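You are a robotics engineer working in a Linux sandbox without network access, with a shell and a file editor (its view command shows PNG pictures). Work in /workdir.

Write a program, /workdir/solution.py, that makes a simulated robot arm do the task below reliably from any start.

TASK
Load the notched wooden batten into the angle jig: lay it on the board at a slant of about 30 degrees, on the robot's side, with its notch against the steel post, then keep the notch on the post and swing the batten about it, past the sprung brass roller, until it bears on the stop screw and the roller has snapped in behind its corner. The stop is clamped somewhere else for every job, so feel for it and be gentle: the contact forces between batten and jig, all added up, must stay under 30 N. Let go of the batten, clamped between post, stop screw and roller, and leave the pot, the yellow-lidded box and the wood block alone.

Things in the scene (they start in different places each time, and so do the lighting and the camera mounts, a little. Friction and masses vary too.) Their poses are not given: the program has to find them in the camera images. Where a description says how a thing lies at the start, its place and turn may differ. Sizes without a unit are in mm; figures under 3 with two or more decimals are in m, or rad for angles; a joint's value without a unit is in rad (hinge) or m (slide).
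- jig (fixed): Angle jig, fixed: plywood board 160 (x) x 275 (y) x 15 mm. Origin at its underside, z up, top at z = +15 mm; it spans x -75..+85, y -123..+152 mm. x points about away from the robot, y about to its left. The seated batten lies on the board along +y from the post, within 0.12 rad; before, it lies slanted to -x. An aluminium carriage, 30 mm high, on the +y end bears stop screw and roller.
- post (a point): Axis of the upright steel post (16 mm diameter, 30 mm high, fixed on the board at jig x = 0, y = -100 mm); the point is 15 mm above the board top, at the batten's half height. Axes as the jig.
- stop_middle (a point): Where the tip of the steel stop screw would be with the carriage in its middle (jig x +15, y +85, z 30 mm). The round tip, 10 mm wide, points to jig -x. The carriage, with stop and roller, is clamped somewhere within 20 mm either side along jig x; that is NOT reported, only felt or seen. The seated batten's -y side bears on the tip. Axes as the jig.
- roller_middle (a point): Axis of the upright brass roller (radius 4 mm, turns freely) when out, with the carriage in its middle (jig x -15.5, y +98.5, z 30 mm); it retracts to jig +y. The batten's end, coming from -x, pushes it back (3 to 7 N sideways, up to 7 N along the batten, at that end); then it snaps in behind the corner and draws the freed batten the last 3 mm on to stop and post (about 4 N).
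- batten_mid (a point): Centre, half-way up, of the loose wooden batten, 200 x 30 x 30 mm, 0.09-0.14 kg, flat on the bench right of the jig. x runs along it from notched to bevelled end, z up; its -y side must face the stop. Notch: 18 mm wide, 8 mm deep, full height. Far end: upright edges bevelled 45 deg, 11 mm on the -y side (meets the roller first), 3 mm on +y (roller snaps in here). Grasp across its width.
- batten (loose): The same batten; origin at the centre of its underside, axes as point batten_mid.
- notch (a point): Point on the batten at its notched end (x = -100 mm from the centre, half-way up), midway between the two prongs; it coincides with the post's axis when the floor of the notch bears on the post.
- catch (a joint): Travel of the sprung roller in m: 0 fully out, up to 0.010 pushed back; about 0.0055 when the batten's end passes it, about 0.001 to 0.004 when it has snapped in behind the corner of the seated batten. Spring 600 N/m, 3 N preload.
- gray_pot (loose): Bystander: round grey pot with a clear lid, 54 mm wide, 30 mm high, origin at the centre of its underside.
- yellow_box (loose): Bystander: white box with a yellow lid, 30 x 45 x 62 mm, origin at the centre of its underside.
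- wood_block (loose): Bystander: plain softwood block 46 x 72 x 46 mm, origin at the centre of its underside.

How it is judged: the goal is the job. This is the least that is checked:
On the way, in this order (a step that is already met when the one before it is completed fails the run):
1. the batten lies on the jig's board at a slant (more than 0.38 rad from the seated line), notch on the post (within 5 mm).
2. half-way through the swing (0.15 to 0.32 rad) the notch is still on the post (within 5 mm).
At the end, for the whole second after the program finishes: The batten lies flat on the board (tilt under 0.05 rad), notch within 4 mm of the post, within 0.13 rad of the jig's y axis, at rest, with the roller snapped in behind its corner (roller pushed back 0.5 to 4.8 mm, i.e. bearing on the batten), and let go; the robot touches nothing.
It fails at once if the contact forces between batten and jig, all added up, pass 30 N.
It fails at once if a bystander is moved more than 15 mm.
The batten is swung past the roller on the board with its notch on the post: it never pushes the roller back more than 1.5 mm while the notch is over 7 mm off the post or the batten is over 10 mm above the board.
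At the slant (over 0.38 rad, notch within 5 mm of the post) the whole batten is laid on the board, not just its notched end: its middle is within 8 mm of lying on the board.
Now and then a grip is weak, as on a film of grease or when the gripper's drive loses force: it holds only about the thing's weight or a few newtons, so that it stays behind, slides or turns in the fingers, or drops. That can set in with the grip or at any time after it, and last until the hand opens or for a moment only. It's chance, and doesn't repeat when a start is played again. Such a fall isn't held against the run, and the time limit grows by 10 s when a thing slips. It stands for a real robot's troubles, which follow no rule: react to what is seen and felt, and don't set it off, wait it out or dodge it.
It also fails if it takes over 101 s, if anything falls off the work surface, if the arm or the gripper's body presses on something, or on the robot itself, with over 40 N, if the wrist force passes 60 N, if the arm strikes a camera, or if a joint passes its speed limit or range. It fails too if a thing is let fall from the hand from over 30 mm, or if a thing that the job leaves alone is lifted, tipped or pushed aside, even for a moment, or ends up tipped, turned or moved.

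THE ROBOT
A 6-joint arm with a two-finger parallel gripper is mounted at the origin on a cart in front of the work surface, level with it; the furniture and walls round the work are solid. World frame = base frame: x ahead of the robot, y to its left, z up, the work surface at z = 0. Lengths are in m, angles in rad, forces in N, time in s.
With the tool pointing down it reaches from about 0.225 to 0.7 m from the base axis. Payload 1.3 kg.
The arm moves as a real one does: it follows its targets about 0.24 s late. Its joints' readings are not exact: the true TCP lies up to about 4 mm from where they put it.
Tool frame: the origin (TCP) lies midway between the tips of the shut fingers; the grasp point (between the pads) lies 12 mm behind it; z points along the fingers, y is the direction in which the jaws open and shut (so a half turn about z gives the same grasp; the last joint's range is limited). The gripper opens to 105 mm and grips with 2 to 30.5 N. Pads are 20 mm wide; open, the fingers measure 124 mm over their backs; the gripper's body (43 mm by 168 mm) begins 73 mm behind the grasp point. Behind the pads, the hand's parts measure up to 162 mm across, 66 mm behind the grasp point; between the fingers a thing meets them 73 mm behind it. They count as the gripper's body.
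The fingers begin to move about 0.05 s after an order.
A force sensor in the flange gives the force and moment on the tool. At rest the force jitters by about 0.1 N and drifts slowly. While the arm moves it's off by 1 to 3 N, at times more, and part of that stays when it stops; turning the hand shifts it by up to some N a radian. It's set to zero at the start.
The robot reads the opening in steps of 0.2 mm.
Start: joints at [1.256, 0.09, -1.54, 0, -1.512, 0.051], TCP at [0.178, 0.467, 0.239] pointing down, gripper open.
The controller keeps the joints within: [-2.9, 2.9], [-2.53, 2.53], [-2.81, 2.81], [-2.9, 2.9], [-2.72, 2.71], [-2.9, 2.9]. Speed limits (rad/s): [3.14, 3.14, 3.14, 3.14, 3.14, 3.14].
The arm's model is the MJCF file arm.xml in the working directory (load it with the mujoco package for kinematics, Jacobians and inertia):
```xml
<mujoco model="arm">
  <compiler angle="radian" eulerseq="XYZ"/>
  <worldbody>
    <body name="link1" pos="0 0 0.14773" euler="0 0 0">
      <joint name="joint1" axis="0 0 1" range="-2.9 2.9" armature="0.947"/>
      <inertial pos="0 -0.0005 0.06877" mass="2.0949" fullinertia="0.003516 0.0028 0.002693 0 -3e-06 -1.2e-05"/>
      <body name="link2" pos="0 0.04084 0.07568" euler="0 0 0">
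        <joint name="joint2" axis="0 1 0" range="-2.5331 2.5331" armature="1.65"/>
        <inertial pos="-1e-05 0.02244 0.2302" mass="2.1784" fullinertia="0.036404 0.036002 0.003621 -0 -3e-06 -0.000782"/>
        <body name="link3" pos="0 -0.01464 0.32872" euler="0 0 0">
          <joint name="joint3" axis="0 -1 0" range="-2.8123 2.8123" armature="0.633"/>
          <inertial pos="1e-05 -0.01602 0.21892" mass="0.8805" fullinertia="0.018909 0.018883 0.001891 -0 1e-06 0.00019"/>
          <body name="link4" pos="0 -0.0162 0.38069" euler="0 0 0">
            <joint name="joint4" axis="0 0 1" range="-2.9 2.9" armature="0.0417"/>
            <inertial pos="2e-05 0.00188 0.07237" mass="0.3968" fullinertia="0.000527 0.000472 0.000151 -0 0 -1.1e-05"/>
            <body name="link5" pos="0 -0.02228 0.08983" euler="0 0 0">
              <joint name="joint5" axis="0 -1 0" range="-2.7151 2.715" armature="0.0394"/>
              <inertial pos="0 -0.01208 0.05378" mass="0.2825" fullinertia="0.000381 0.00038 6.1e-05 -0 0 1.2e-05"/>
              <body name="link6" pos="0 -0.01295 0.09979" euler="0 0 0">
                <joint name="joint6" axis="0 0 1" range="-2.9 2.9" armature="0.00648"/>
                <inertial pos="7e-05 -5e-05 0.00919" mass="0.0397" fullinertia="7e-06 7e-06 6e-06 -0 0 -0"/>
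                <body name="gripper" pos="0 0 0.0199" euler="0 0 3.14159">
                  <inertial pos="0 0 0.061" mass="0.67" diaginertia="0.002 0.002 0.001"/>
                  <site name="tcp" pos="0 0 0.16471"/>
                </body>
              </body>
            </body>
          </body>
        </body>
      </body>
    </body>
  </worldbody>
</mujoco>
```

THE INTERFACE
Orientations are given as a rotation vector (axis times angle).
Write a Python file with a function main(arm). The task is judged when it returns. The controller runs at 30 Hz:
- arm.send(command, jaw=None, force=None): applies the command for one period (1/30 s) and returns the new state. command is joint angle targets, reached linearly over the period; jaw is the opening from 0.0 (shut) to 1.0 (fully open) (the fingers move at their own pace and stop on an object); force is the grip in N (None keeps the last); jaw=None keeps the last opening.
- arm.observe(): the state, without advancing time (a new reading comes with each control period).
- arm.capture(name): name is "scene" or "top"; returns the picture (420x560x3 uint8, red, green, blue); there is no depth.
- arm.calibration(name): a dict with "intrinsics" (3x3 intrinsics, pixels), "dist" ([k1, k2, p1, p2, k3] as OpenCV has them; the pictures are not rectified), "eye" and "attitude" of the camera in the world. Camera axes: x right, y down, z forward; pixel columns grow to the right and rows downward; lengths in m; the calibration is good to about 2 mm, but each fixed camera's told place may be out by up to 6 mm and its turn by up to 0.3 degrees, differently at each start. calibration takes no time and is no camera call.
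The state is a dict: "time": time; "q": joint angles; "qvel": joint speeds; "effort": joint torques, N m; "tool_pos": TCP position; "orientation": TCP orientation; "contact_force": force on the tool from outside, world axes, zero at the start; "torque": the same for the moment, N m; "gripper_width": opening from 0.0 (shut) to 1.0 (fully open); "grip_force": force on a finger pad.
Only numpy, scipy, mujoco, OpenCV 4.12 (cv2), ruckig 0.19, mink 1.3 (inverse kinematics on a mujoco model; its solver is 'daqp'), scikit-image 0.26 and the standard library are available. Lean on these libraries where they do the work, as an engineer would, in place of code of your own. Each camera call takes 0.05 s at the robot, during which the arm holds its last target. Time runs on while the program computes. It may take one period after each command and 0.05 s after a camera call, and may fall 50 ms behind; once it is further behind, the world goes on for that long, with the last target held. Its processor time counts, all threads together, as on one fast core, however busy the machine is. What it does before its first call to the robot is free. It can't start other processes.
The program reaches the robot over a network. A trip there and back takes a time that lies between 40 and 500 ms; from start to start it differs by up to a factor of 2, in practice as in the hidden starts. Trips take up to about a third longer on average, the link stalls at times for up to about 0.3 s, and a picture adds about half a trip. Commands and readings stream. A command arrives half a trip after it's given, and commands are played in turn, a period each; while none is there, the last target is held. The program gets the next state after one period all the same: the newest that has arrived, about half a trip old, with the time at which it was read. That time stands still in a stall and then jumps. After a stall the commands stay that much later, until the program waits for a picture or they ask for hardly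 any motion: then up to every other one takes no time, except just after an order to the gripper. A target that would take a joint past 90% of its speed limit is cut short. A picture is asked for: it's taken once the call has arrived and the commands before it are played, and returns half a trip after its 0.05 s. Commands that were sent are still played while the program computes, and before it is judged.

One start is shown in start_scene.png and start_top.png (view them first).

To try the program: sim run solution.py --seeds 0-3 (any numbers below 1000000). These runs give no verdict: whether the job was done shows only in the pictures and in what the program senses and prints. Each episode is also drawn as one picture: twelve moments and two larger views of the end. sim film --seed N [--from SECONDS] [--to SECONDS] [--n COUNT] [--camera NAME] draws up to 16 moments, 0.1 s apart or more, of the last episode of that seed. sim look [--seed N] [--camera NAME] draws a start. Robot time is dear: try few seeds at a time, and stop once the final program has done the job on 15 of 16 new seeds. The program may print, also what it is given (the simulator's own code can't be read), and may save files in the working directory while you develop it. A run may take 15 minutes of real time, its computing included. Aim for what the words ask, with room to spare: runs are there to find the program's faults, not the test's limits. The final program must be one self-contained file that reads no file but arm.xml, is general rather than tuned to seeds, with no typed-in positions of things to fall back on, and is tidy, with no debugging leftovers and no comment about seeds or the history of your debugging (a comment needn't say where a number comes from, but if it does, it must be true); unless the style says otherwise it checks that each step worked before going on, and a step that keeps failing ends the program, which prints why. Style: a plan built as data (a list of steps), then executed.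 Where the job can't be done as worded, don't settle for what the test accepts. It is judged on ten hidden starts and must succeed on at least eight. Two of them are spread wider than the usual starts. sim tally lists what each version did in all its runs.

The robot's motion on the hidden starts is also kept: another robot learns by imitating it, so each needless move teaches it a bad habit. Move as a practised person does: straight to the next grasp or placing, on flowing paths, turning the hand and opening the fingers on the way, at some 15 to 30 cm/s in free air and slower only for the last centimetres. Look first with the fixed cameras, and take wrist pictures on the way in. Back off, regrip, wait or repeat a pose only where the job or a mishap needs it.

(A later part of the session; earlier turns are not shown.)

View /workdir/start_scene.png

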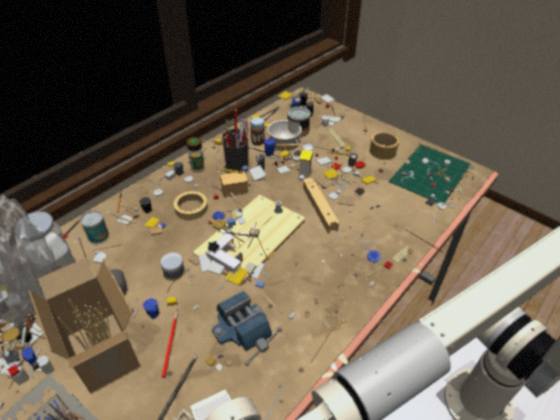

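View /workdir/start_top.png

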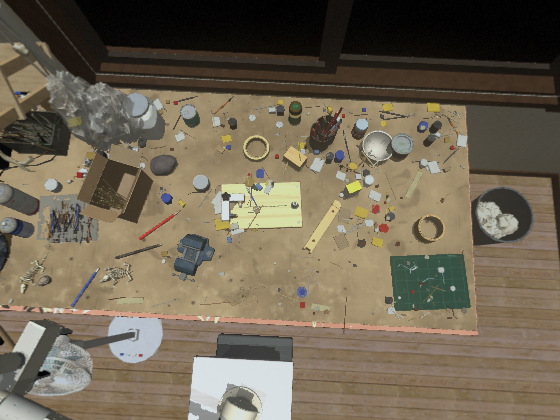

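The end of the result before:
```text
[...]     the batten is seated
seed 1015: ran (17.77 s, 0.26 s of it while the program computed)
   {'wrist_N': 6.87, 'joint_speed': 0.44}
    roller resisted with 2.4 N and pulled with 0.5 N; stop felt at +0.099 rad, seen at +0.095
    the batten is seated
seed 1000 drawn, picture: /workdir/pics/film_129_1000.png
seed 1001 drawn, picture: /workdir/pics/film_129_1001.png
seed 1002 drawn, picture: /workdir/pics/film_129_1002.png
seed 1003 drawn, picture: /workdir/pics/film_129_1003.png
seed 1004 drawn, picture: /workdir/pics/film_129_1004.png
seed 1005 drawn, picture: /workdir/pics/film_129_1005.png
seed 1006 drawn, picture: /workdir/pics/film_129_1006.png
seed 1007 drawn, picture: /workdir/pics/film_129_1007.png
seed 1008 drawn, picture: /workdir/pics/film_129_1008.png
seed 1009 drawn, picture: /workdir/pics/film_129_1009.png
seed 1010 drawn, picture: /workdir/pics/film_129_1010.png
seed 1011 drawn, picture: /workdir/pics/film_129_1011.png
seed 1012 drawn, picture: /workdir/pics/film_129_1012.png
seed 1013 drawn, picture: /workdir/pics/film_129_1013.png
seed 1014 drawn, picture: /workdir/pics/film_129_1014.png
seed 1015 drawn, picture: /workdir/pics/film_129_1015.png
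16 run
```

```bash
cd /workdir; sim film --seed 1004 --from 5.5 --to 21 --n 16; python - <<'E'
import cv2,numpy as np
ims=[cv2.imread(f'pics/film_129_{s}.png') for s in range(1000,1016)]
c=[cv2.resize(m[850:990,200:400],None,fx=2,fy=2,interpolation=cv2.INTER_CUBIC) for m in ims]
cv2.imwrite('z2.png',np.vstack([np.hstack(c[i*4:i*4+4]) for i in range(4)]))
E
ls -t pics | head -2
```

View /workdir/z2.png

```text
picture: /workdir/pics/part_2_1004.png
part_2_1004.png
film_129_1015.png
```

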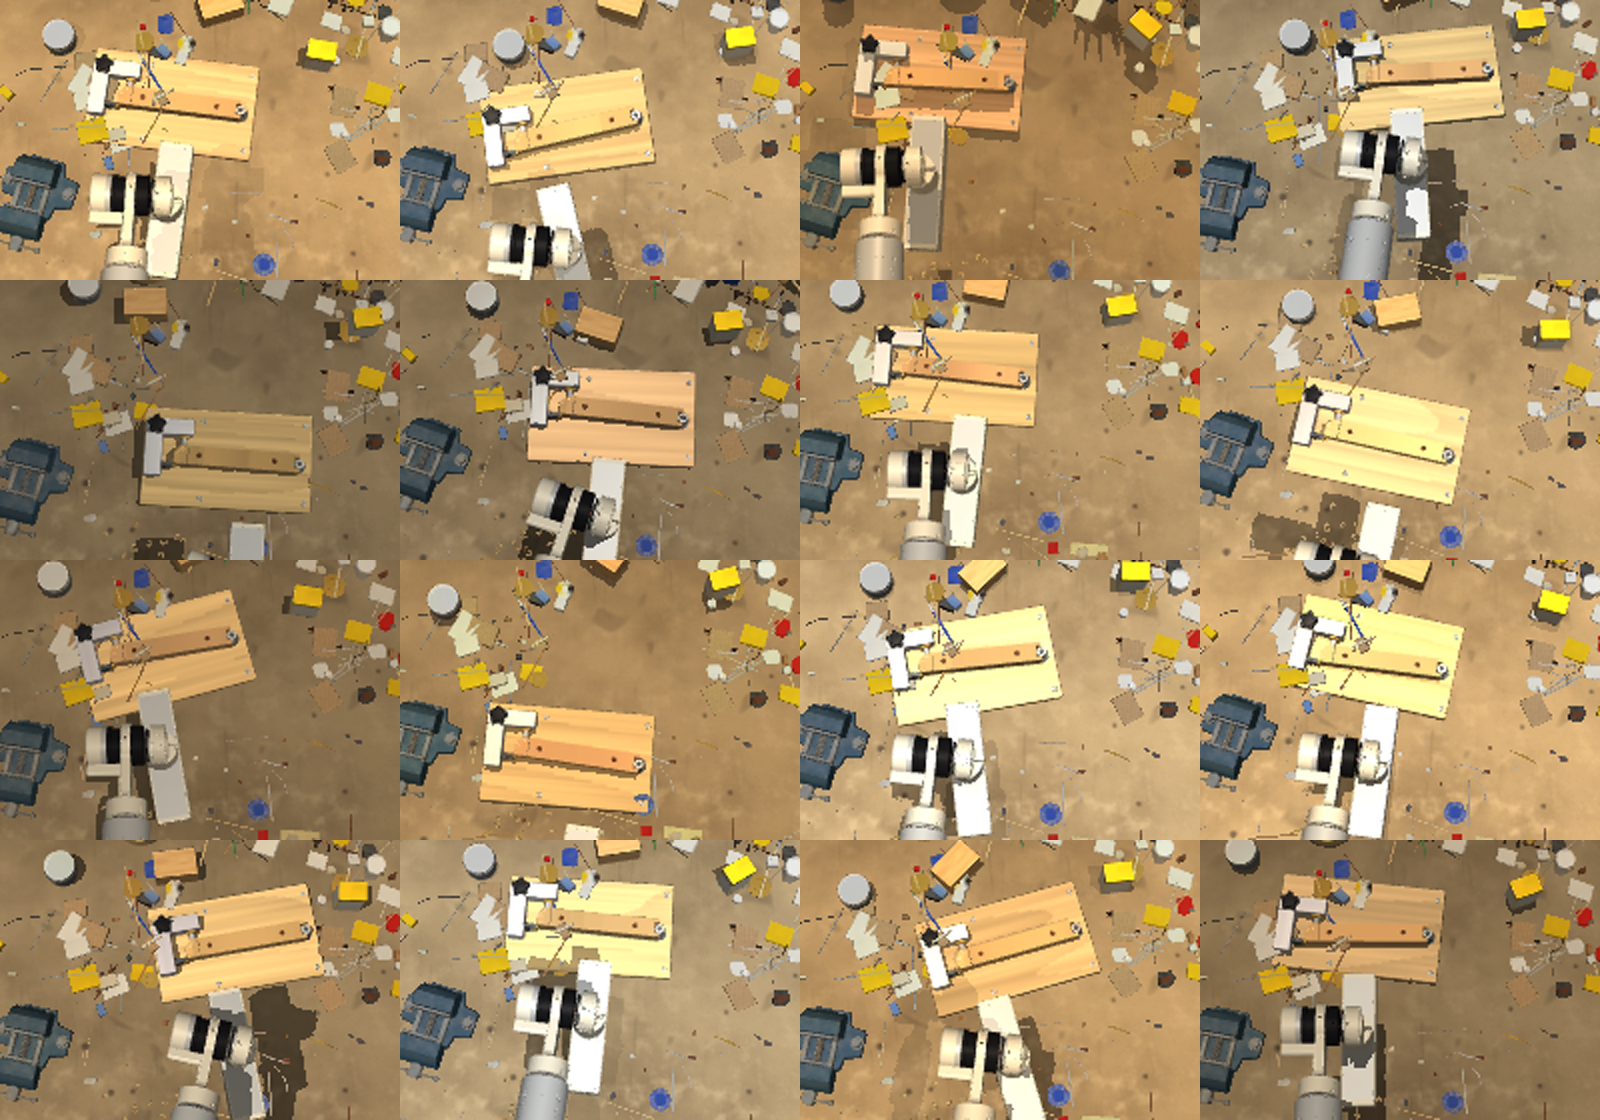

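View /workdir/pics/part_2_1004.png

```bash
cd /workdir && cat solution.py; sim tally | tail -30
```

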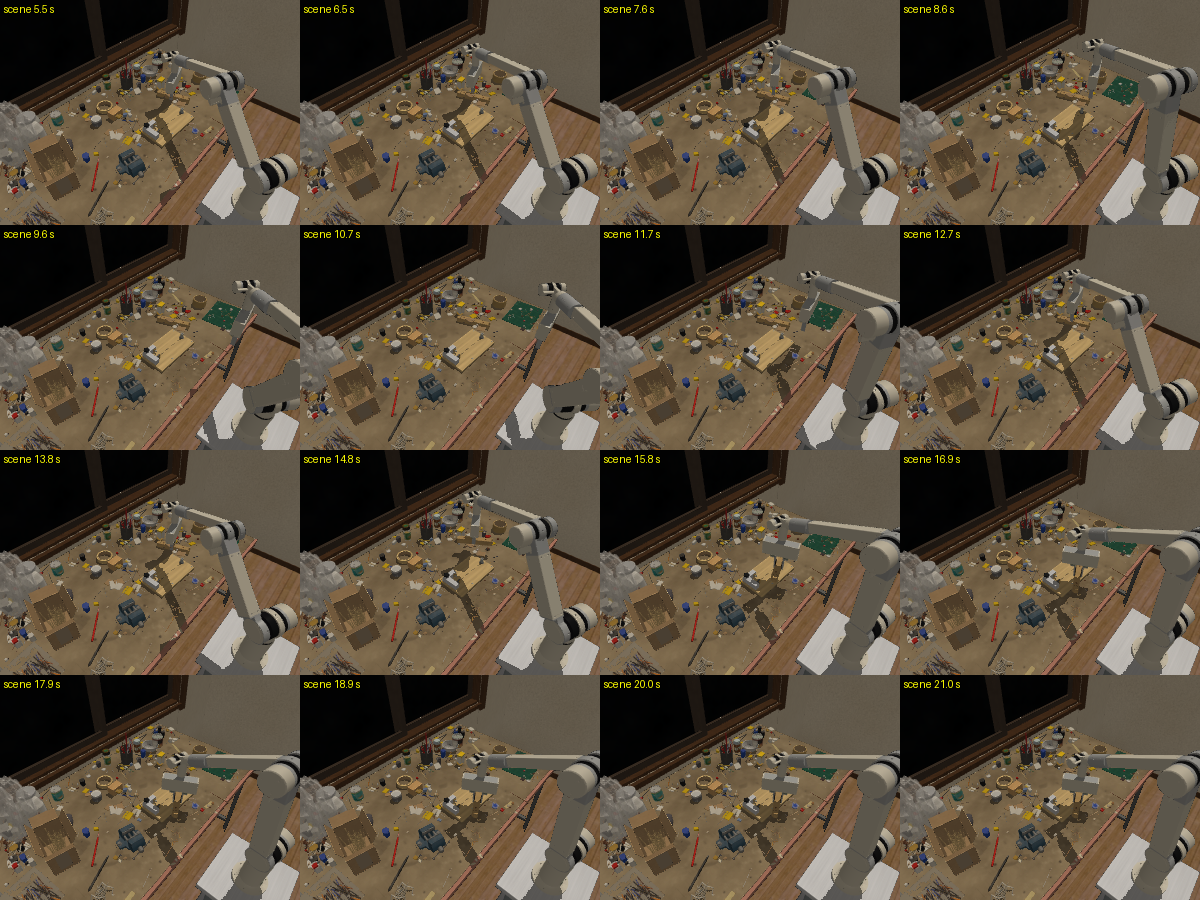

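```text
"""Load the notched batten into the angle jig.

The fixed cameras find the jig and the batten. The batten is laid on the board at a slant, a short
way from the post, and sighted once more from above, which cancels the errors of the cameras and of
the arm. The post and the stop are then found by feel. PLAN, at the end, lists the steps.

Units are m, rad, N and s. A plane frame is (x, y, yaw); a hand pose is (x, y, z, yaw).
"""
from collections import Counter, deque, namedtuple

import cv2
import mink
import mujoco
import numpy as np
from ruckig import InputParameter, Ruckig, Trajectory
from scipy.optimize import least_squares
from scipy.spatial.transform import Rotation

cv2.setNumThreads(1)

# The jig, in its own frame, with the carriage in its middle.
BOARD_SIZE = np.array([0.160, 0.275])
BOARD_CENTRE = np.array([0.005, 0.0145])
BOARD_TOP = 0.015
POST = np.array([0.0, -0.100])
STOP_REACH = 0.185          # from the post to the stop screw, along the seated batten
CARRIAGE_TOP = 0.045
CARRIAGE_EDGES = (          # edges of its top: x, which side the metal is on, extent in y
    (-0.0345, 1, (0.128, 0.140)), (0.0310, 1, (0.075, 0.105)), (0.0560, -1, (0.075, 0.105)))

# The batten, in its own frame.
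LENGTH, WIDTH, HEIGHT = 0.200, 0.030, 0.030
KNOT_X = 0.060              # a dark knot this far either side of the middle
KNOT_STRENGTH = 0.12        # the least by which a knot stands out in the top picture
LINE_X = 0.078              # a pencil line near the bevelled end
LAID_TOP = BOARD_TOP + HEIGHT

# The robot.
PERIOD = 1 / 30
JAW_SPAN = 0.105
WRIST_RANGE = 2.75
SENSOR_HEIGHT = 0.165       # force sensor above the TCP
HAND_HALF = 0.0215          # half the thickness of the gripper's body
HAND_BOTTOM, HAND_TOP = 0.085, 0.155
STIFFNESS = 2000.0          # rough sideways stiffness at the TCP, N/m

# How the job is done.
WORK_CENTRE = np.array([0.52, 0.0])     # middle of the area searched for the jig
ASIDE = np.array([0.2, -0.25])          # where the hand waits, out of the cameras' way, after a mishap
SLANT = np.radians(30)
STANDOFF = 0.027            # from notch to post when the batten is laid down
GRASP_DEPTH = 0.020         # fingertips below the batten's top
CLEARANCE = 0.072           # under a carried batten
OPEN = 0.058
CARRY_GRIP = 10.0
SOFT_GRIP = 6.0             # the batten gives in the fingers before it can press hard on the jig
SWING_GRIP = 30.0
POST_PRELOAD = 1.5
SLIDE_EASE = 0.0002         # a moving batten is eased up this far, or the arm's servo leans on the board
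SWING_EASE = 0.0007
FAST, STEADY = 0.30, 0.17   # speeds across and up or down


class StepFailed(Exception):
    """A step's check did not hold."""


class BattenLost(StepFailed):
    """The batten is not in the hand, or not where it should be."""


def check(condition, reason, error=StepFailed):
    if not condition:
        raise error(reason)


# ---------------------------------------------------------------- geometry

def rot2(angle):
    c, s = np.cos(angle), np.sin(angle)
    return np.array([[c, -s], [s, c]])


def wrap(angle):
    return (angle + np.pi) % (2 * np.pi) - np.pi


def bearing(vector):
    return np.arctan2(vector[1], vector[0])


def grid(xs, ys):
    return np.stack(np.meshgrid(xs, ys, indexing="ij"), -1)


def place(frame, points, z):
    """World points for points given in a plane frame, at height z."""
    xy = np.asarray(points, float) @ rot2(frame[2]).T + frame[:2]
    return np.concatenate([xy, np.full((*xy.shape[:-1], 1), z)], -1)


def local(frame, points):
    """World points in a plane frame."""
    return (np.asarray(points)[..., :2] - frame[:2]) @ rot2(frame[2])


def shifted(frame, offset, turn=0.0):
    """A plane frame moved by an offset along its own axes."""
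    return np.r_[frame[:2] + rot2(frame[2]) @ offset, frame[2] + turn]


def on_batten(knots, points):
    """World points for points on the batten's top face, given its two knots (..., 2, 3)."""
    along = knots[..., 1, :] - knots[..., 0, :]
    along = along / np.linalg.norm(along, axis=-1, keepdims=True)
    across = np.cross([0, 0, 1.0], along)
    across /= np.linalg.norm(across, axis=-1, keepdims=True)
    return knots.mean(-2)[..., None, :] + np.reshape(points, (-1, 2)) @ np.stack([along, across], -2)


# ------------------------------------------------------------------ vision

class Camera:
    """A fixed camera and its latest picture."""

    def __init__(self, arm, name):
        calibration = arm.calibration(name)
        self.arm, self.name, self.image = arm, name, None
        self.intrinsics = np.array(calibration["intrinsics"])
        self.dist = np.array(calibration["dist"])
        self.eye = np.array(calibration["eye"])
        self.axes = Rotation.from_rotvec(calibration["attitude"]).as_matrix()

    def capture(self):
        self.image = self.arm.capture(self.name).astype(np.float32)

    def colours(self, points, interpolation=cv2.INTER_LINEAR):
        """The picture's colours at an array (rows, columns, 3) of world points."""
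        seen = (points - self.eye) @ self.axes
        xy = seen[..., :2] / seen[..., 2:]
        r2 = (xy ** 2).sum(-1, keepdims=True)
        xy = xy * (1 + self.dist[0] * r2 + self.dist[1] * r2 ** 2)
        pixels = (xy * np.diag(self.intrinsics)[:2] + self.intrinsics[:2, 2]).astype(np.float32)
        return cv2.remap(self.image, pixels, None, interpolation, borderMode=cv2.BORDER_REPLICATE).clip(0)

    def along_ray(self, points, z):
        """The points at heights z that the camera sees in the same directions as the given ones."""
        rays = points - self.eye
        return self.eye + rays * (z - self.eye[2])[..., None] / rays[..., 2:]

    def realign(self, seen, true):
        """Move the camera so that the plane frame it saw at `seen` comes to lie at `true`."""
        turn = Rotation.from_euler("z", true[2] - seen[2]).as_matrix()
        self.axes = turn @ self.axes
        self.eye = turn @ (self.eye - [*seen[:2], 0]) + [*true[:2], 0]


def woodiness(colours):
    """High for pale wood, low for the bench, metal and shadow; logarithmic, so lighting cancels."""
    return np.log(np.maximum(colours[..., 0] + colours[..., 1] - colours[..., 2], 0) + 30)


def slide(image, rows, columns):
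    return np.roll(image, (-rows, -columns), (0, 1))


def falls(overhead):
    """How steeply a map falls along its two axes, capped so that no single edge dominates."""
    return (np.clip(slide(overhead, -1, 0) - slide(overhead, 1, 0), -0.2, 0.2),
            np.clip(slide(overhead, 0, -1) - slide(overhead, 0, 1), -0.2, 0.2))


def rate_board(overhead, cell):
    """For each cell of an overhead map, how well the board's outline fits round it."""
    nx, ny = (round(side / cell / 2) for side in BOARD_SIZE)
    fall_x, fall_y = falls(overhead)
    sides, ends = cv2.blur(fall_x, (2 * ny - 1, 1)), cv2.blur(fall_y, (1, 2 * nx - 1))
    far, near = slide(sides, nx, 0), -slide(sides, -nx, 0)
    return np.minimum(far, near) + (far + near + slide(ends, 0, ny) - slide(ends, 0, -ny)) / 2


def rate_batten(overhead, cell):
    """For each cell of an overhead map, how well a smooth strip with two knots fits round it."""
    nx, ny, knot = round(LENGTH / cell / 2), round(WIDTH / cell / 2), round(KNOT_X / cell)
    fall_x, fall_y = falls(overhead)
    edge = cv2.blur(fall_y, (1, 2 * nx - 1))
    sides = slide(edge, 0, ny) - slide(edge, 0, -ny)
    rough = cv2.blur(np.abs(fall_x) + np.abs(fall_y), (2 * ny - 5, 2 * knot - 7))
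    ring = np.minimum.reduce([slide(overhead, *step) for step in ((3, 0), (-3, 0), (0, 3), (0, -3))])
    spot = np.clip(cv2.dilate(ring - overhead, np.ones((2, 2))), 0, 0.4)
    return sides - 2 * rough + 0.4 * (slide(spot, knot, 0) + slide(spot, -knot, 0))


def search(camera, centre, radius, z, yaws, cell, rate):
    """For each yaw the best rated plane frame within radius of centre, the best of them first."""
    half = radius + LENGTH * 0.7
    axis = np.arange(-half, half, cell)
    outside = np.hypot(axis[:, None], axis) > radius
    overhead = woodiness(camera.colours(place(np.r_[centre, 0], grid(axis, axis), z)))
    found = []
    for yaw in yaws:
        turn = cv2.getRotationMatrix2D((half / cell, half / cell), -np.degrees(yaw), 1)
        scores = rate(cv2.warpAffine(overhead, turn, overhead.shape, borderMode=cv2.BORDER_REPLICATE), cell)
        scores[outside] = -np.inf
        i, j = np.unravel_index(scores.argmax(), scores.shape)
        found.append((scores[i, j], shifted(np.r_[centre, yaw], [axis[i], axis[j]])))
    return [frame for _, frame in sorted(found, key=lambda entry: -entry[0])]


def fit_board(camera, frame):
    """Refine the frame of the board's centre on the board's edges."""
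    points, normals = [], []
    for normal in np.array([[1, 0], [-1, 0], [0, 1], [0, -1]]):
        tangent = normal[::-1]
        half = abs(tangent @ BOARD_SIZE) / 2 - 0.006
        for s in np.arange(-half, half, 0.005):
            points.append(normal * BOARD_SIZE / 2 + s * tangent)
            normals.append(normal)
    points, normals = np.array(points), np.array(normals)
    jacobian = np.c_[normals, normals[:, 1] * points[:, 0] - normals[:, 0] * points[:, 1]]
    for reach in (0.02, 0.008, 0.005, 0.004):
        offsets = np.arange(-reach - 0.002, reach + 0.0021, 0.0005)
        probes = place(frame, points[:, None] + normals[:, None] * offsets[:, None], BOARD_TOP)
        across = np.exp(woodiness(camera.colours(probes, cv2.INTER_CUBIC)))
        fall, offsets = (across[:, :-8] - across[:, 8:]) / np.median(across[:, 0]), offsets[4:-4]
        peak, height = fall.argmax(1), fall.max(1)
        good = (height > 0.06) & (peak > 0) & (peak < len(offsets) - 1)
        check(good.mean() > 0.3, f"the {camera.name} camera does not show the jig's edges")
        weight = (fall - 0.6 * height[:, None]).clip(0) * (abs(offsets - offsets[peak, None]) < 0.003)
        edge = (weight @ offsets / (weight.sum(1) + 1e-9))[good]
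        fit = least_squares(lambda x: jacobian[good] @ x - edge, np.zeros(3), lambda x: jacobian[good],
                            loss="cauchy", f_scale=reach / 4, x_scale=[1, 1, 10])
        frame = shifted(frame, fit.x[:2], fit.x[2])
    return frame


def find_jig(cameras):
    """The jig's frame, as the mean of what the cameras see; they are realigned to agree on it."""
    rough = search(cameras[0], WORK_CENTRE, 0.33, BOARD_TOP, np.arange(-0.7, 0.7, 0.03),
                   0.004, rate_board)[0]
    frames = [fit_board(camera, rough) for camera in cameras]
    check(np.all(abs(frames[0] - frames[1]) < [0.035, 0.035, 0.05]), "the cameras disagree about the jig")
    board = np.mean(frames, 0)
    for camera, frame in zip(cameras, frames):
        camera.realign(frame, board)
    return shifted(board, -BOARD_CENTRE)


def find_stop(cameras, jig):
    """The slant at which the batten will meet the stop, from the edges of the carriage's grey top."""
    offsets = np.arange(-0.023, 0.0231, 0.0005)
    scores = 0
    for camera in cameras:
        for edge, inward, extent in CARRIAGE_EDGES:
            for side in (1, -1):
                xs = edge + side * inward * np.array([0.001, 0.003, 0.005])
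                points = grid(xs, np.linspace(*extent, 7)).reshape(-1, 2) + offsets[:, None, None] * [1, 0]
                blue = camera.colours(place(jig, points, CARRIAGE_TOP))[..., 2]
                scores = scores + side * np.log(blue + 20).mean(1)
    return -offsets[scores.argmax()] / STOP_REACH


def batten_likeness(camera, knots):
    """How much the picture looks like the batten's top face, for each pair of knots (n, 2, 3)."""
    def seen(points):
        return woodiness(camera.colours(on_batten(knots, points)))

    xs = np.linspace(-0.085, 0.085, 18)
    knot_weight = 0.6 if camera.name == "top" else 1.5     # the scene camera blurs the knots
    score = 0
    for side in (-1, 1):
        step = seen(grid(xs, [side * 0.0125])) - seen(grid(xs, [side * 0.0175]))
        score += np.abs(np.clip(step, -0.3, 0.3).mean(1))
        ring = seen([side * KNOT_X, 0] + 0.008 * np.array([[1, 0], [-1, 0], [0, 1], [0, -1]]))
        core = seen([side * KNOT_X, 0] + grid([-0.001, 0.001], [-0.001, 0.001]))
        score += knot_weight * np.clip(np.sort(ring, 1)[:, 1] - core.mean(1), 0, 0.5)
    face = seen(grid(np.linspace(-0.048, 0.048, 9), [-0.009, 0, 0.009]))
    return score - 2 * np.abs(face - np.median(face, 1, keepdims=True)).clip(0, 0.3).mean(1)


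def fit_batten(camera, knots, along_range, across_range):
    """Move a pair of knots over the picture, as one piece, to its best likeness; returns both."""
    for scale in (1, 0.4, 0.15):
        steps = np.linspace(-scale, scale, 7)
        along, first, second = np.reshape(
            np.meshgrid(steps * along_range, steps * across_range, steps * across_range), (3, -1))
        pairs = np.stack([np.c_[along - KNOT_X, first], np.c_[along + KNOT_X, second]], 1)
        trials = on_batten(knots, pairs).reshape(-1, 2, 3)
        scores = batten_likeness(camera, trials)
        knots = trials[scores.argmax()]
    return scores.max(), knots


def bevel_evidence(camera, knots):
    """Positive if the end past the second knot looks bevelled, negative if notched, 0 if hidden."""
    def seen(xs, ys):
        return woodiness(camera.colours(on_batten(knots[None], grid(xs, ys)))).reshape(len(xs), len(ys))

    def woody(xs, ys):
        return np.clip(1.5 + (seen(xs, ys) - wood) / 0.1, 0, 1).mean()

    wood = np.median(seen(np.linspace(0.03, 0.05, 5), [-0.008, 0, 0.008]))
    in_view = woody([0.072, 0.083, 0.086], np.linspace(-0.008, 0.008, 5)) ** 2
    tip = woody([0.094, 0.096], [-0.002, 0.001, 0.004])
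    strip = seen(LINE_X + np.array([-0.005, -0.001, 0.001, 0.005]), np.linspace(-0.011, 0.011, 12))
    line = np.clip(strip[[0, 3]].min(0) - strip[[1, 2]].min(0), -0.02, 0.1).mean() / 0.05
    return tip + in_view * (tip - 1 + line)


def find_knot(camera, frame, z, reach):
    """The strongest small, dark, reddish spot within reach (x, y) of a frame: its strength and offset."""
    cell, margin = 0.0005, 16
    xs, ys = (np.arange(-half, half, cell) for half in np.add(reach, margin * cell))
    colours = np.log(camera.colours(place(frame, grid(xs, ys), z), cv2.INTER_CUBIC) + 10)
    steps = [np.round(rot2(angle)[0] * 0.007 / cell).astype(int) for angle in np.arange(12) * np.pi / 6]
    strength = 1
    for channel in (colours[..., 0] - colours[..., 1], -colours[..., 1]):
        smooth = cv2.GaussianBlur(channel, (0, 0), 0.0012 / cell)
        ring = np.sort([slide(smooth, *step) for step in steps], 0)[-2]
        strength = strength * np.sqrt((smooth - ring).clip(0))[margin:-margin, margin:-margin]
    i, j = np.unravel_index(strength.argmax(), strength.shape)
    return strength[i, j], np.array([xs[i + margin], ys[j + margin]])


def find_batten(cameras, centre, heights, likely_heading=None):
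    """The batten's two knots, the notched end's first, each at one of the given heights."""
    top, scene = cameras
    z = min(heights[-1], 0.04)
< truncated lines 329-572 >
....missed_sightings, 0.038)
        for offset in sorted(np.r_[wanted, np.arange(-0.03, 0.041, 0.005)], key=lambda x: abs(x - wanted)):
            middle, *fingers = on_batten(self.knots, grid([offset], [0, -OPEN / 2 - 0.005, OPEN / 2 + 0.005]))
            fingers = local(self.jig, np.array(fingers))
            over_board = np.all(abs(fingers - BOARD_CENTRE) < BOARD_SIZE / 2 + 0.014, 1)
            at_post = np.linalg.norm(fingers - POST, axis=1) < 0.026
            at_carriage = over_board & (fingers[:, 1] > 0.056) & (fingers[:, 0] > -0.07)
            if not np.any(at_post | at_carriage):
                return offset, max(middle[2] - GRASP_DEPTH, BOARD_TOP * over_board.any() + 0.004)
        raise StepFailed("there is no room for the fingers beside the batten")

    def choose_yaw(self, xy, heading):
        """The hand's yaw for the grasp and its turn from the batten's heading once that is laid."""
        robot, options = self.robot, []
        post = place(self.jig, POST, 0)[:2]
        for yaw in heading + np.pi * np.arange(-3, 4):
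            for turn in wrap(self.heading(SLANT) - heading) + 2 * np.pi * np.arange(-1, 2):
                wrists = [robot.wrist_angle(xy, yaw), robot.wrist_angle(post, yaw + turn - 0.25),
                          robot.wrist_angle(post, yaw + turn - SLANT - 0.35)]
                if np.max(np.abs(wrists)) < WRIST_RANGE:
                    effort = abs(turn) + 0.3 * abs(yaw - robot.target[3])
                    options.append((effort, yaw, yaw + turn - self.heading(SLANT)))
        check(options, "no grasp keeps the wrist in its range")
        return min(options)[1:]

    # Steps.

    def survey(self):
        """Find the jig, its stop and the batten."""
        for camera in self.cameras:
            camera.capture()
        self.jig = find_jig(self.cameras)
        self.stop_slant = find_stop(self.cameras, self.jig)
        right_of_jig = place(self.jig, [-0.09, -0.29], 0)[:2]
        self.knots = find_batten(self.cameras, right_of_jig, np.array([HEIGHT]))

    def grasp(self):
        """Fly to the batten and take it across its width."""
        robot = self.robot
        offset, z = self.choose_grasp()
        *xy, top = on_batten(self.knots, [offset, 0])[0]
        heading = bearing(self.knots[1] - self.knots[0])
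        yaw, self.hand_turn = self.choose_yaw(xy, heading)
        self.lever, self.pivot = LENGTH / 2 + offset, place(self.jig, POST, 0)[:2]
        self.last_known = np.r_[xy, heading]
        robot.jaws = OPEN
        robot.move(([*xy, top + 0.06, yaw], FAST, 0), ([*xy, z, yaw], STEADY, 0.5))
        robot.hold(0.2)
        self.unloaded = robot.wrench()
        check(robot.close(CARRY_GRIP), "the fingers did not close on the batten", BattenLost)
        check(robot.pose()[2] < z + 0.003, "a finger landed on something", BattenLost)
        self.board_z = robot.pose()[2] - top + LAID_TOP

    def lay(self):
        """Carry the batten over, lay it on the board at the slant, short of the post, and picture it."""
        robot = self.robot
        if self.on_post(self.knots, 0.012) is not None:     # lifting it here could drag it past the roller
            self.swing_back()
            self.picture_in_hand()
            return
        in_air = deque(maxlen=8)

        def watch():
            self.check_held()
            in_air.append(robot.wrench())
            if robot.velocity[2] < 0 and robot.target[2] < self.board_z + GRASP_DEPTH:
                robot.grip = SOFT_GRIP

        def low_enough():
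            watch()
            return robot.pose()[2] < self.board_z + GRASP_DEPTH

        def at(z):
            return self.hand_pose(SLANT, STANDOFF, 0, z)

        high = self.board_z - BOARD_TOP + CLEARANCE
        robot.move(([*robot.target[:2], high, robot.target[3]], STEADY, 0), (at(high), FAST, 0.4),
                   (at(self.board_z + GRASP_DEPTH - 0.006), STEADY, 0.42), watch=watch)
        # An empty hand would land on the batten it has dropped, so the rest waits for a reading
        # from so low that the batten can no longer fall out of the fingers.
        robot.hold(1.0, low_enough)
        robot.move((at(self.board_z + 0.003), 0.04, 0), (at(self.board_z - 0.0008), 0.02, 0.15), watch=watch)
        self.unloaded = np.median(in_air, 0)
        robot.hold(0.3)
        self.picture_in_hand()
        deadline = robot.state["time"] + 3.0
        while self.board_push() < 2.0:
            self.check_held()
            z = robot.pose()[2]
            check(z > self.board_z - 0.005 and robot.state["time"] < deadline,
                  "the batten does not come to rest on the board")
            sink = 0.003 * PERIOD if z - robot.target[2] < 0.0015 else 0.0
            robot.send(at(robot.target[2] - sink))
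        self.board_z = robot.pose()[2]
        robot.send(at(self.board_z + SWING_EASE))
        check(robot.opening() < WIDTH + 0.0015, "the batten is canted in the fingers")

    def sight(self):
        """Measure in the latest top picture where the notch lies from the post and from the hand."""
        top, pose = self.cameras[0], self.robot.pose()
        hand = np.r_[pose[:2], pose[3] - self.hand_turn]
        expected = LENGTH / 2 - KNOT_X - self.lever
        strength, knot = find_knot(top, shifted(hand, [expected, 0]), LAID_TOP, (0.026, 0.016))
        if strength < KNOT_STRENGTH:
            self.missed_sightings += 1
            raise BattenLost("the batten's knot is not to be seen beside the hand")
        hand_seen = np.array([find_hand(top, hand, pose[2]), knot[1]])
        self.lever += hand_seen[0] - knot[0]
        error = np.r_[rot2(hand[2]) @ hand_seen, 0]
        for camera in self.cameras:
            camera.realign(error, np.zeros(3))
        self.jig = self.jig - error
        self.pivot = place(self.jig, POST, 0)[:2]

    def seat_notch(self):
        """Slide the notch on to the post, slowing down to feel for it and giving way sideways."""
        robot = self.robot
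        slant, gap, side, _ = self.coordinates(robot.target)
        creep = 0.0022 / robot.lag()
        speed = aim = 0.0
        while True:
            self.check_held()
            thrust, side_force, _ = self.feel()
            felt = self.coordinates(robot.pose())
            board_friction = 0.5 * max(self.board_push(), 0)
            if thrust - board_friction > (1.5 if felt[1] < 0.004 else 6.0):
                break
            check(felt[1] > -0.006 and gap > -0.012, "the batten slid in the fingers at the post")
            if felt[1] < 0.009:
                aim += self.yielded(side_force)
            side += np.clip(0.25 * (aim - side), -0.001, 0.001)
            room = gap if abs(side - aim) < 0.001 else gap - 0.011      # line up before the prongs arrive
            speed = min(speed + 0.2 * PERIOD, max(room / 0.25, creep), 0.06)
            gap -= speed * PERIOD
            robot.send(self.hand_pose(slant, gap, side, self.skimming(SLIDE_EASE)))
        check(felt[1] < 0.005, "the batten met the post short of its notch's floor", BattenLost)
        self.pivot = self.pivot + rot2(self.heading(slant)) @ felt[1:3]
        robot.send(self.hand_pose(slant, 0.0005, 0, self.board_z - 0.0005))

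    def swing(self):
        """Swing about the post, past the roller, creep on until the stop is felt, and ease off there."""
        robot = self.robot
        robot.grip = SWING_GRIP
        slant, gap, side, _ = self.coordinates(robot.target)
        creep = 0.0013 / self.lever / robot.lag()
        rate, roller, pull = 0.0, 0.0, -0.3
        while True:
            self.check_held()
            thrust, side_force, resistance = self.feel()
            felt = self.coordinates(robot.pose())
            to_go = felt[0] - self.stop_slant
            if to_go > 0.03:
                roller = max(roller, resistance)
                check(resistance < 2.2, "the swing is blocked before the stop")
                check(robot.opening() < WIDTH + 0.003, "the batten pried the fingers open")
            else:
                pull = max(pull, -resistance)       # the roller snaps in and pulls; then the stop resists
                if resistance > max(0.4 - pull, -0.2):
                    break
                check(to_go > -0.05, "the stop was not felt", BattenLost)
            room = slant - self.stop_slant
            if room > 0.15:         # from there on the roller holds the notch on the post
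                gap = np.clip(gap + self.yielded(thrust - POST_PRELOAD), -0.002, 0.0015)
            side += self.yielded(side_force)
            rate = min(rate + 1.0 * PERIOD, max((room + 0.008) / 0.4, creep), 0.4)
            slant -= rate * PERIOD
            robot.send(self.hand_pose(slant, gap, side, self.skimming(SWING_EASE)))
        robot.grip = SOFT_GRIP
        robot.send(self.hand_pose(felt[0] + 0.006, *felt[1:3], self.board_z - 0.0008))
        robot.hold(1.0, lambda: robot.pose()[2] < self.board_z + 0.0005)
        print(f"roller resisted with {roller / LENGTH:.1f} N and pulled with {max(pull, 0) / LENGTH:.1f} N; "
              f"stop felt at {felt[0]:+.3f} rad, seen at {self.stop_slant:+.3f}")

    def let_go(self):
        """Open the fingers and draw the hand up and back, out of the top camera's view of the jig."""
        robot = self.robot
        check(robot.open(0.05), "the fingers did not open")
        x, y, z, yaw = robot.target
        robot.move(([x, y, z + 0.09, yaw], STEADY, 0), ([max(x - 0.2, 0.25), y, z + 0.11, yaw], FAST, 0.45))

    def verify(self):
        """See that the batten lies between post and stop."""
        top = self.cameras[0]
        top.capture()
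        notch = np.r_[place(self.jig, POST, 0)[:2], self.heading(self.stop_slant)]
        expected = place(notch, [[LENGTH / 2 - KNOT_X, 0], [LENGTH / 2 + KNOT_X, 0]], LAID_TOP)
        score, knots = fit_batten(top, expected, 0.006, 0.006)
        check(score > 0.3 and self.seated(knots), "the batten is not seen seated", BattenLost)

    # Steps that mend a mishap.

    def swing_back(self):
        """Bring the batten back to the slant, on the board and about the post."""
        robot = self.robot
        robot.grip = SWING_GRIP
        start = self.coordinates(robot.target)
        change = np.array([SLANT, max(start[1], 0.002), start[2], self.board_z + SWING_EASE]) - start
        duration, progress = profile(abs(change[0]) * self.lever, 0.04)
        for t in np.arange(PERIOD, max(duration, 0.3) + PERIOD, PERIOD):
            robot.send(self.hand_pose(*(start + change * progress(t))))
        robot.grip = SOFT_GRIP
        robot.hold(0.3)

    def regrip(self):
        """Take a fresh grip on the batten as it lies on the board, at the slant."""
        robot = self.robot
        robot.brake()
        self.swing_back()
        check(robot.open(0.048), "the fingers did not open")
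        check(robot.close(SOFT_GRIP), "the fingers did not close on the batten", BattenLost)
        self.board_z = robot.pose()[2]
        self.picture_in_hand()

    def look_again(self):
        """Let go, move the arm out of both cameras' view and find the batten wherever it now lies."""
        robot = self.robot
        robot.brake()
        check(robot.open(OPEN), "the fingers did not open")
        x, y, z, yaw = robot.target
        robot.move(([x, y, max(z, 0.12), yaw], STEADY, 0),
                   ([*ASIDE, 0.16, yaw + bearing(ASIDE) - bearing([x, y])], FAST, 0.4))
        for camera in self.cameras:
            camera.capture()
        knots = find_batten(self.cameras, self.last_known[:2], np.arange(0.026, 0.085, 0.002),
                            self.last_known[2])
        for level in (HEIGHT, LAID_TOP):
            if np.ptp(knots[:, 2]) < 0.005 and abs(knots[:, 2].mean() - level) < 0.006:
                knots[:, 2] = level
        self.knots = knots
        return DONE if self.seated(knots) else None


# -------------------------------------------------------------------- plan

DONE = "done"
MAX_FAILURES = 3

# A step leads to `then`; if its check fails, to `if_failed`, or to "look again" if the batten is lost.
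Step = namedtuple("Step", "name action then if_failed")
PLAN = [
    Step("survey", Job.survey, "grasp", "survey"),
    Step("grasp", Job.grasp, "lay", "look again"),
    Step("lay", Job.lay, "sight", "regrip"),
    Step("sight", Job.sight, "seat notch", "look again"),
    Step("seat notch", Job.seat_notch, "swing", "regrip"),
    Step("swing", Job.swing, "let go", "regrip"),
    Step("let go", Job.let_go, "verify", "let go"),
    Step("verify", Job.verify, DONE, "look again"),
    Step("regrip", Job.regrip, "sight", "look again"),
    Step("look again", Job.look_again, "grasp", "look again"),
]


def main(arm):
    job, steps, failures = Job(arm), {step.name: step for step in PLAN}, Counter()
    name = PLAN[0].name
    while name != DONE:
        step = steps[name]
        try:
            name = step.action(job) or step.then
        except StepFailed as failure:
            failures[step.name] += 1
            print(f"{step.name}: {failure}")
            if failures[step.name] >= MAX_FAILURES:
                print(f"giving up: '{step.name}' failed {MAX_FAILURES} times")
                job.robot.brake()
                return
            name = "look again" if isinstance(failure, BattenLost) else step.if_failed
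    print("the batten is seated")
versions 1-10: 68 runs
version 11, dev.py: 8 runs, on seeds 30-37; peak wrist force 20 N, highest fall 49 mm, largest shift of a thing to be left alone 0 mm
version 12, dev.py: 8 runs, on seeds 40-47; peak wrist force 15 N, highest fall 0 mm, largest shift of a thing to be left alone 0 mm
version 13, dev.py: 2 runs, on seeds 43,47; peak wrist force 8 N, highest fall 0 mm, largest shift of a thing to be left alone 0 mm
version 14, dev.py: 2 runs, on seeds 43,47; peak wrist force 8 N, highest fall 0 mm, largest shift of a thing to be left alone 0 mm
version 15, dev.py: 4 runs, on seeds 50-53; peak wrist force 10 N, highest fall 0 mm, largest shift of a thing to be left alone 0 mm
version 16, dev.py: 4 runs, on seeds 54-57; peak wrist force 59 N, highest fall 44 mm, largest shift of a thing to be left alone 0 mm
version 17, dev.py: 6 runs, on seeds 56-61; peak wrist force 20 N, highest fall 43 mm, largest shift of a thing to be left alone 0 mm
version 18, dev.py: 4 runs, on seeds 59,62-63; peak wrist force 35 N, highest fall 16 mm, largest shift of a thing to be left alone 0 mm
version 19, dev.py: 1 runs, on seeds 59; peak wrist force 36 N, highest fall 15 mm, largest shift of a thing to be left alone 0 mm
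version 20, dev.py: 4 runs, on seeds 0,10,14,59; peak wrist force 10 N, highest fall 0 mm, largest shift of a thing to be left alone 0 mm
version 21, dev.py: 2 runs, on seeds 59,63; peak wrist force 13 N, highest fall 31 mm, largest shift of a thing to be left alone 0 mm
version 22, solution.py as it stands: 16 runs, on seeds 1000-1015; peak wrist force 48 N, highest fall 0 mm, largest shift of a thing to be left alone 0 mm
```

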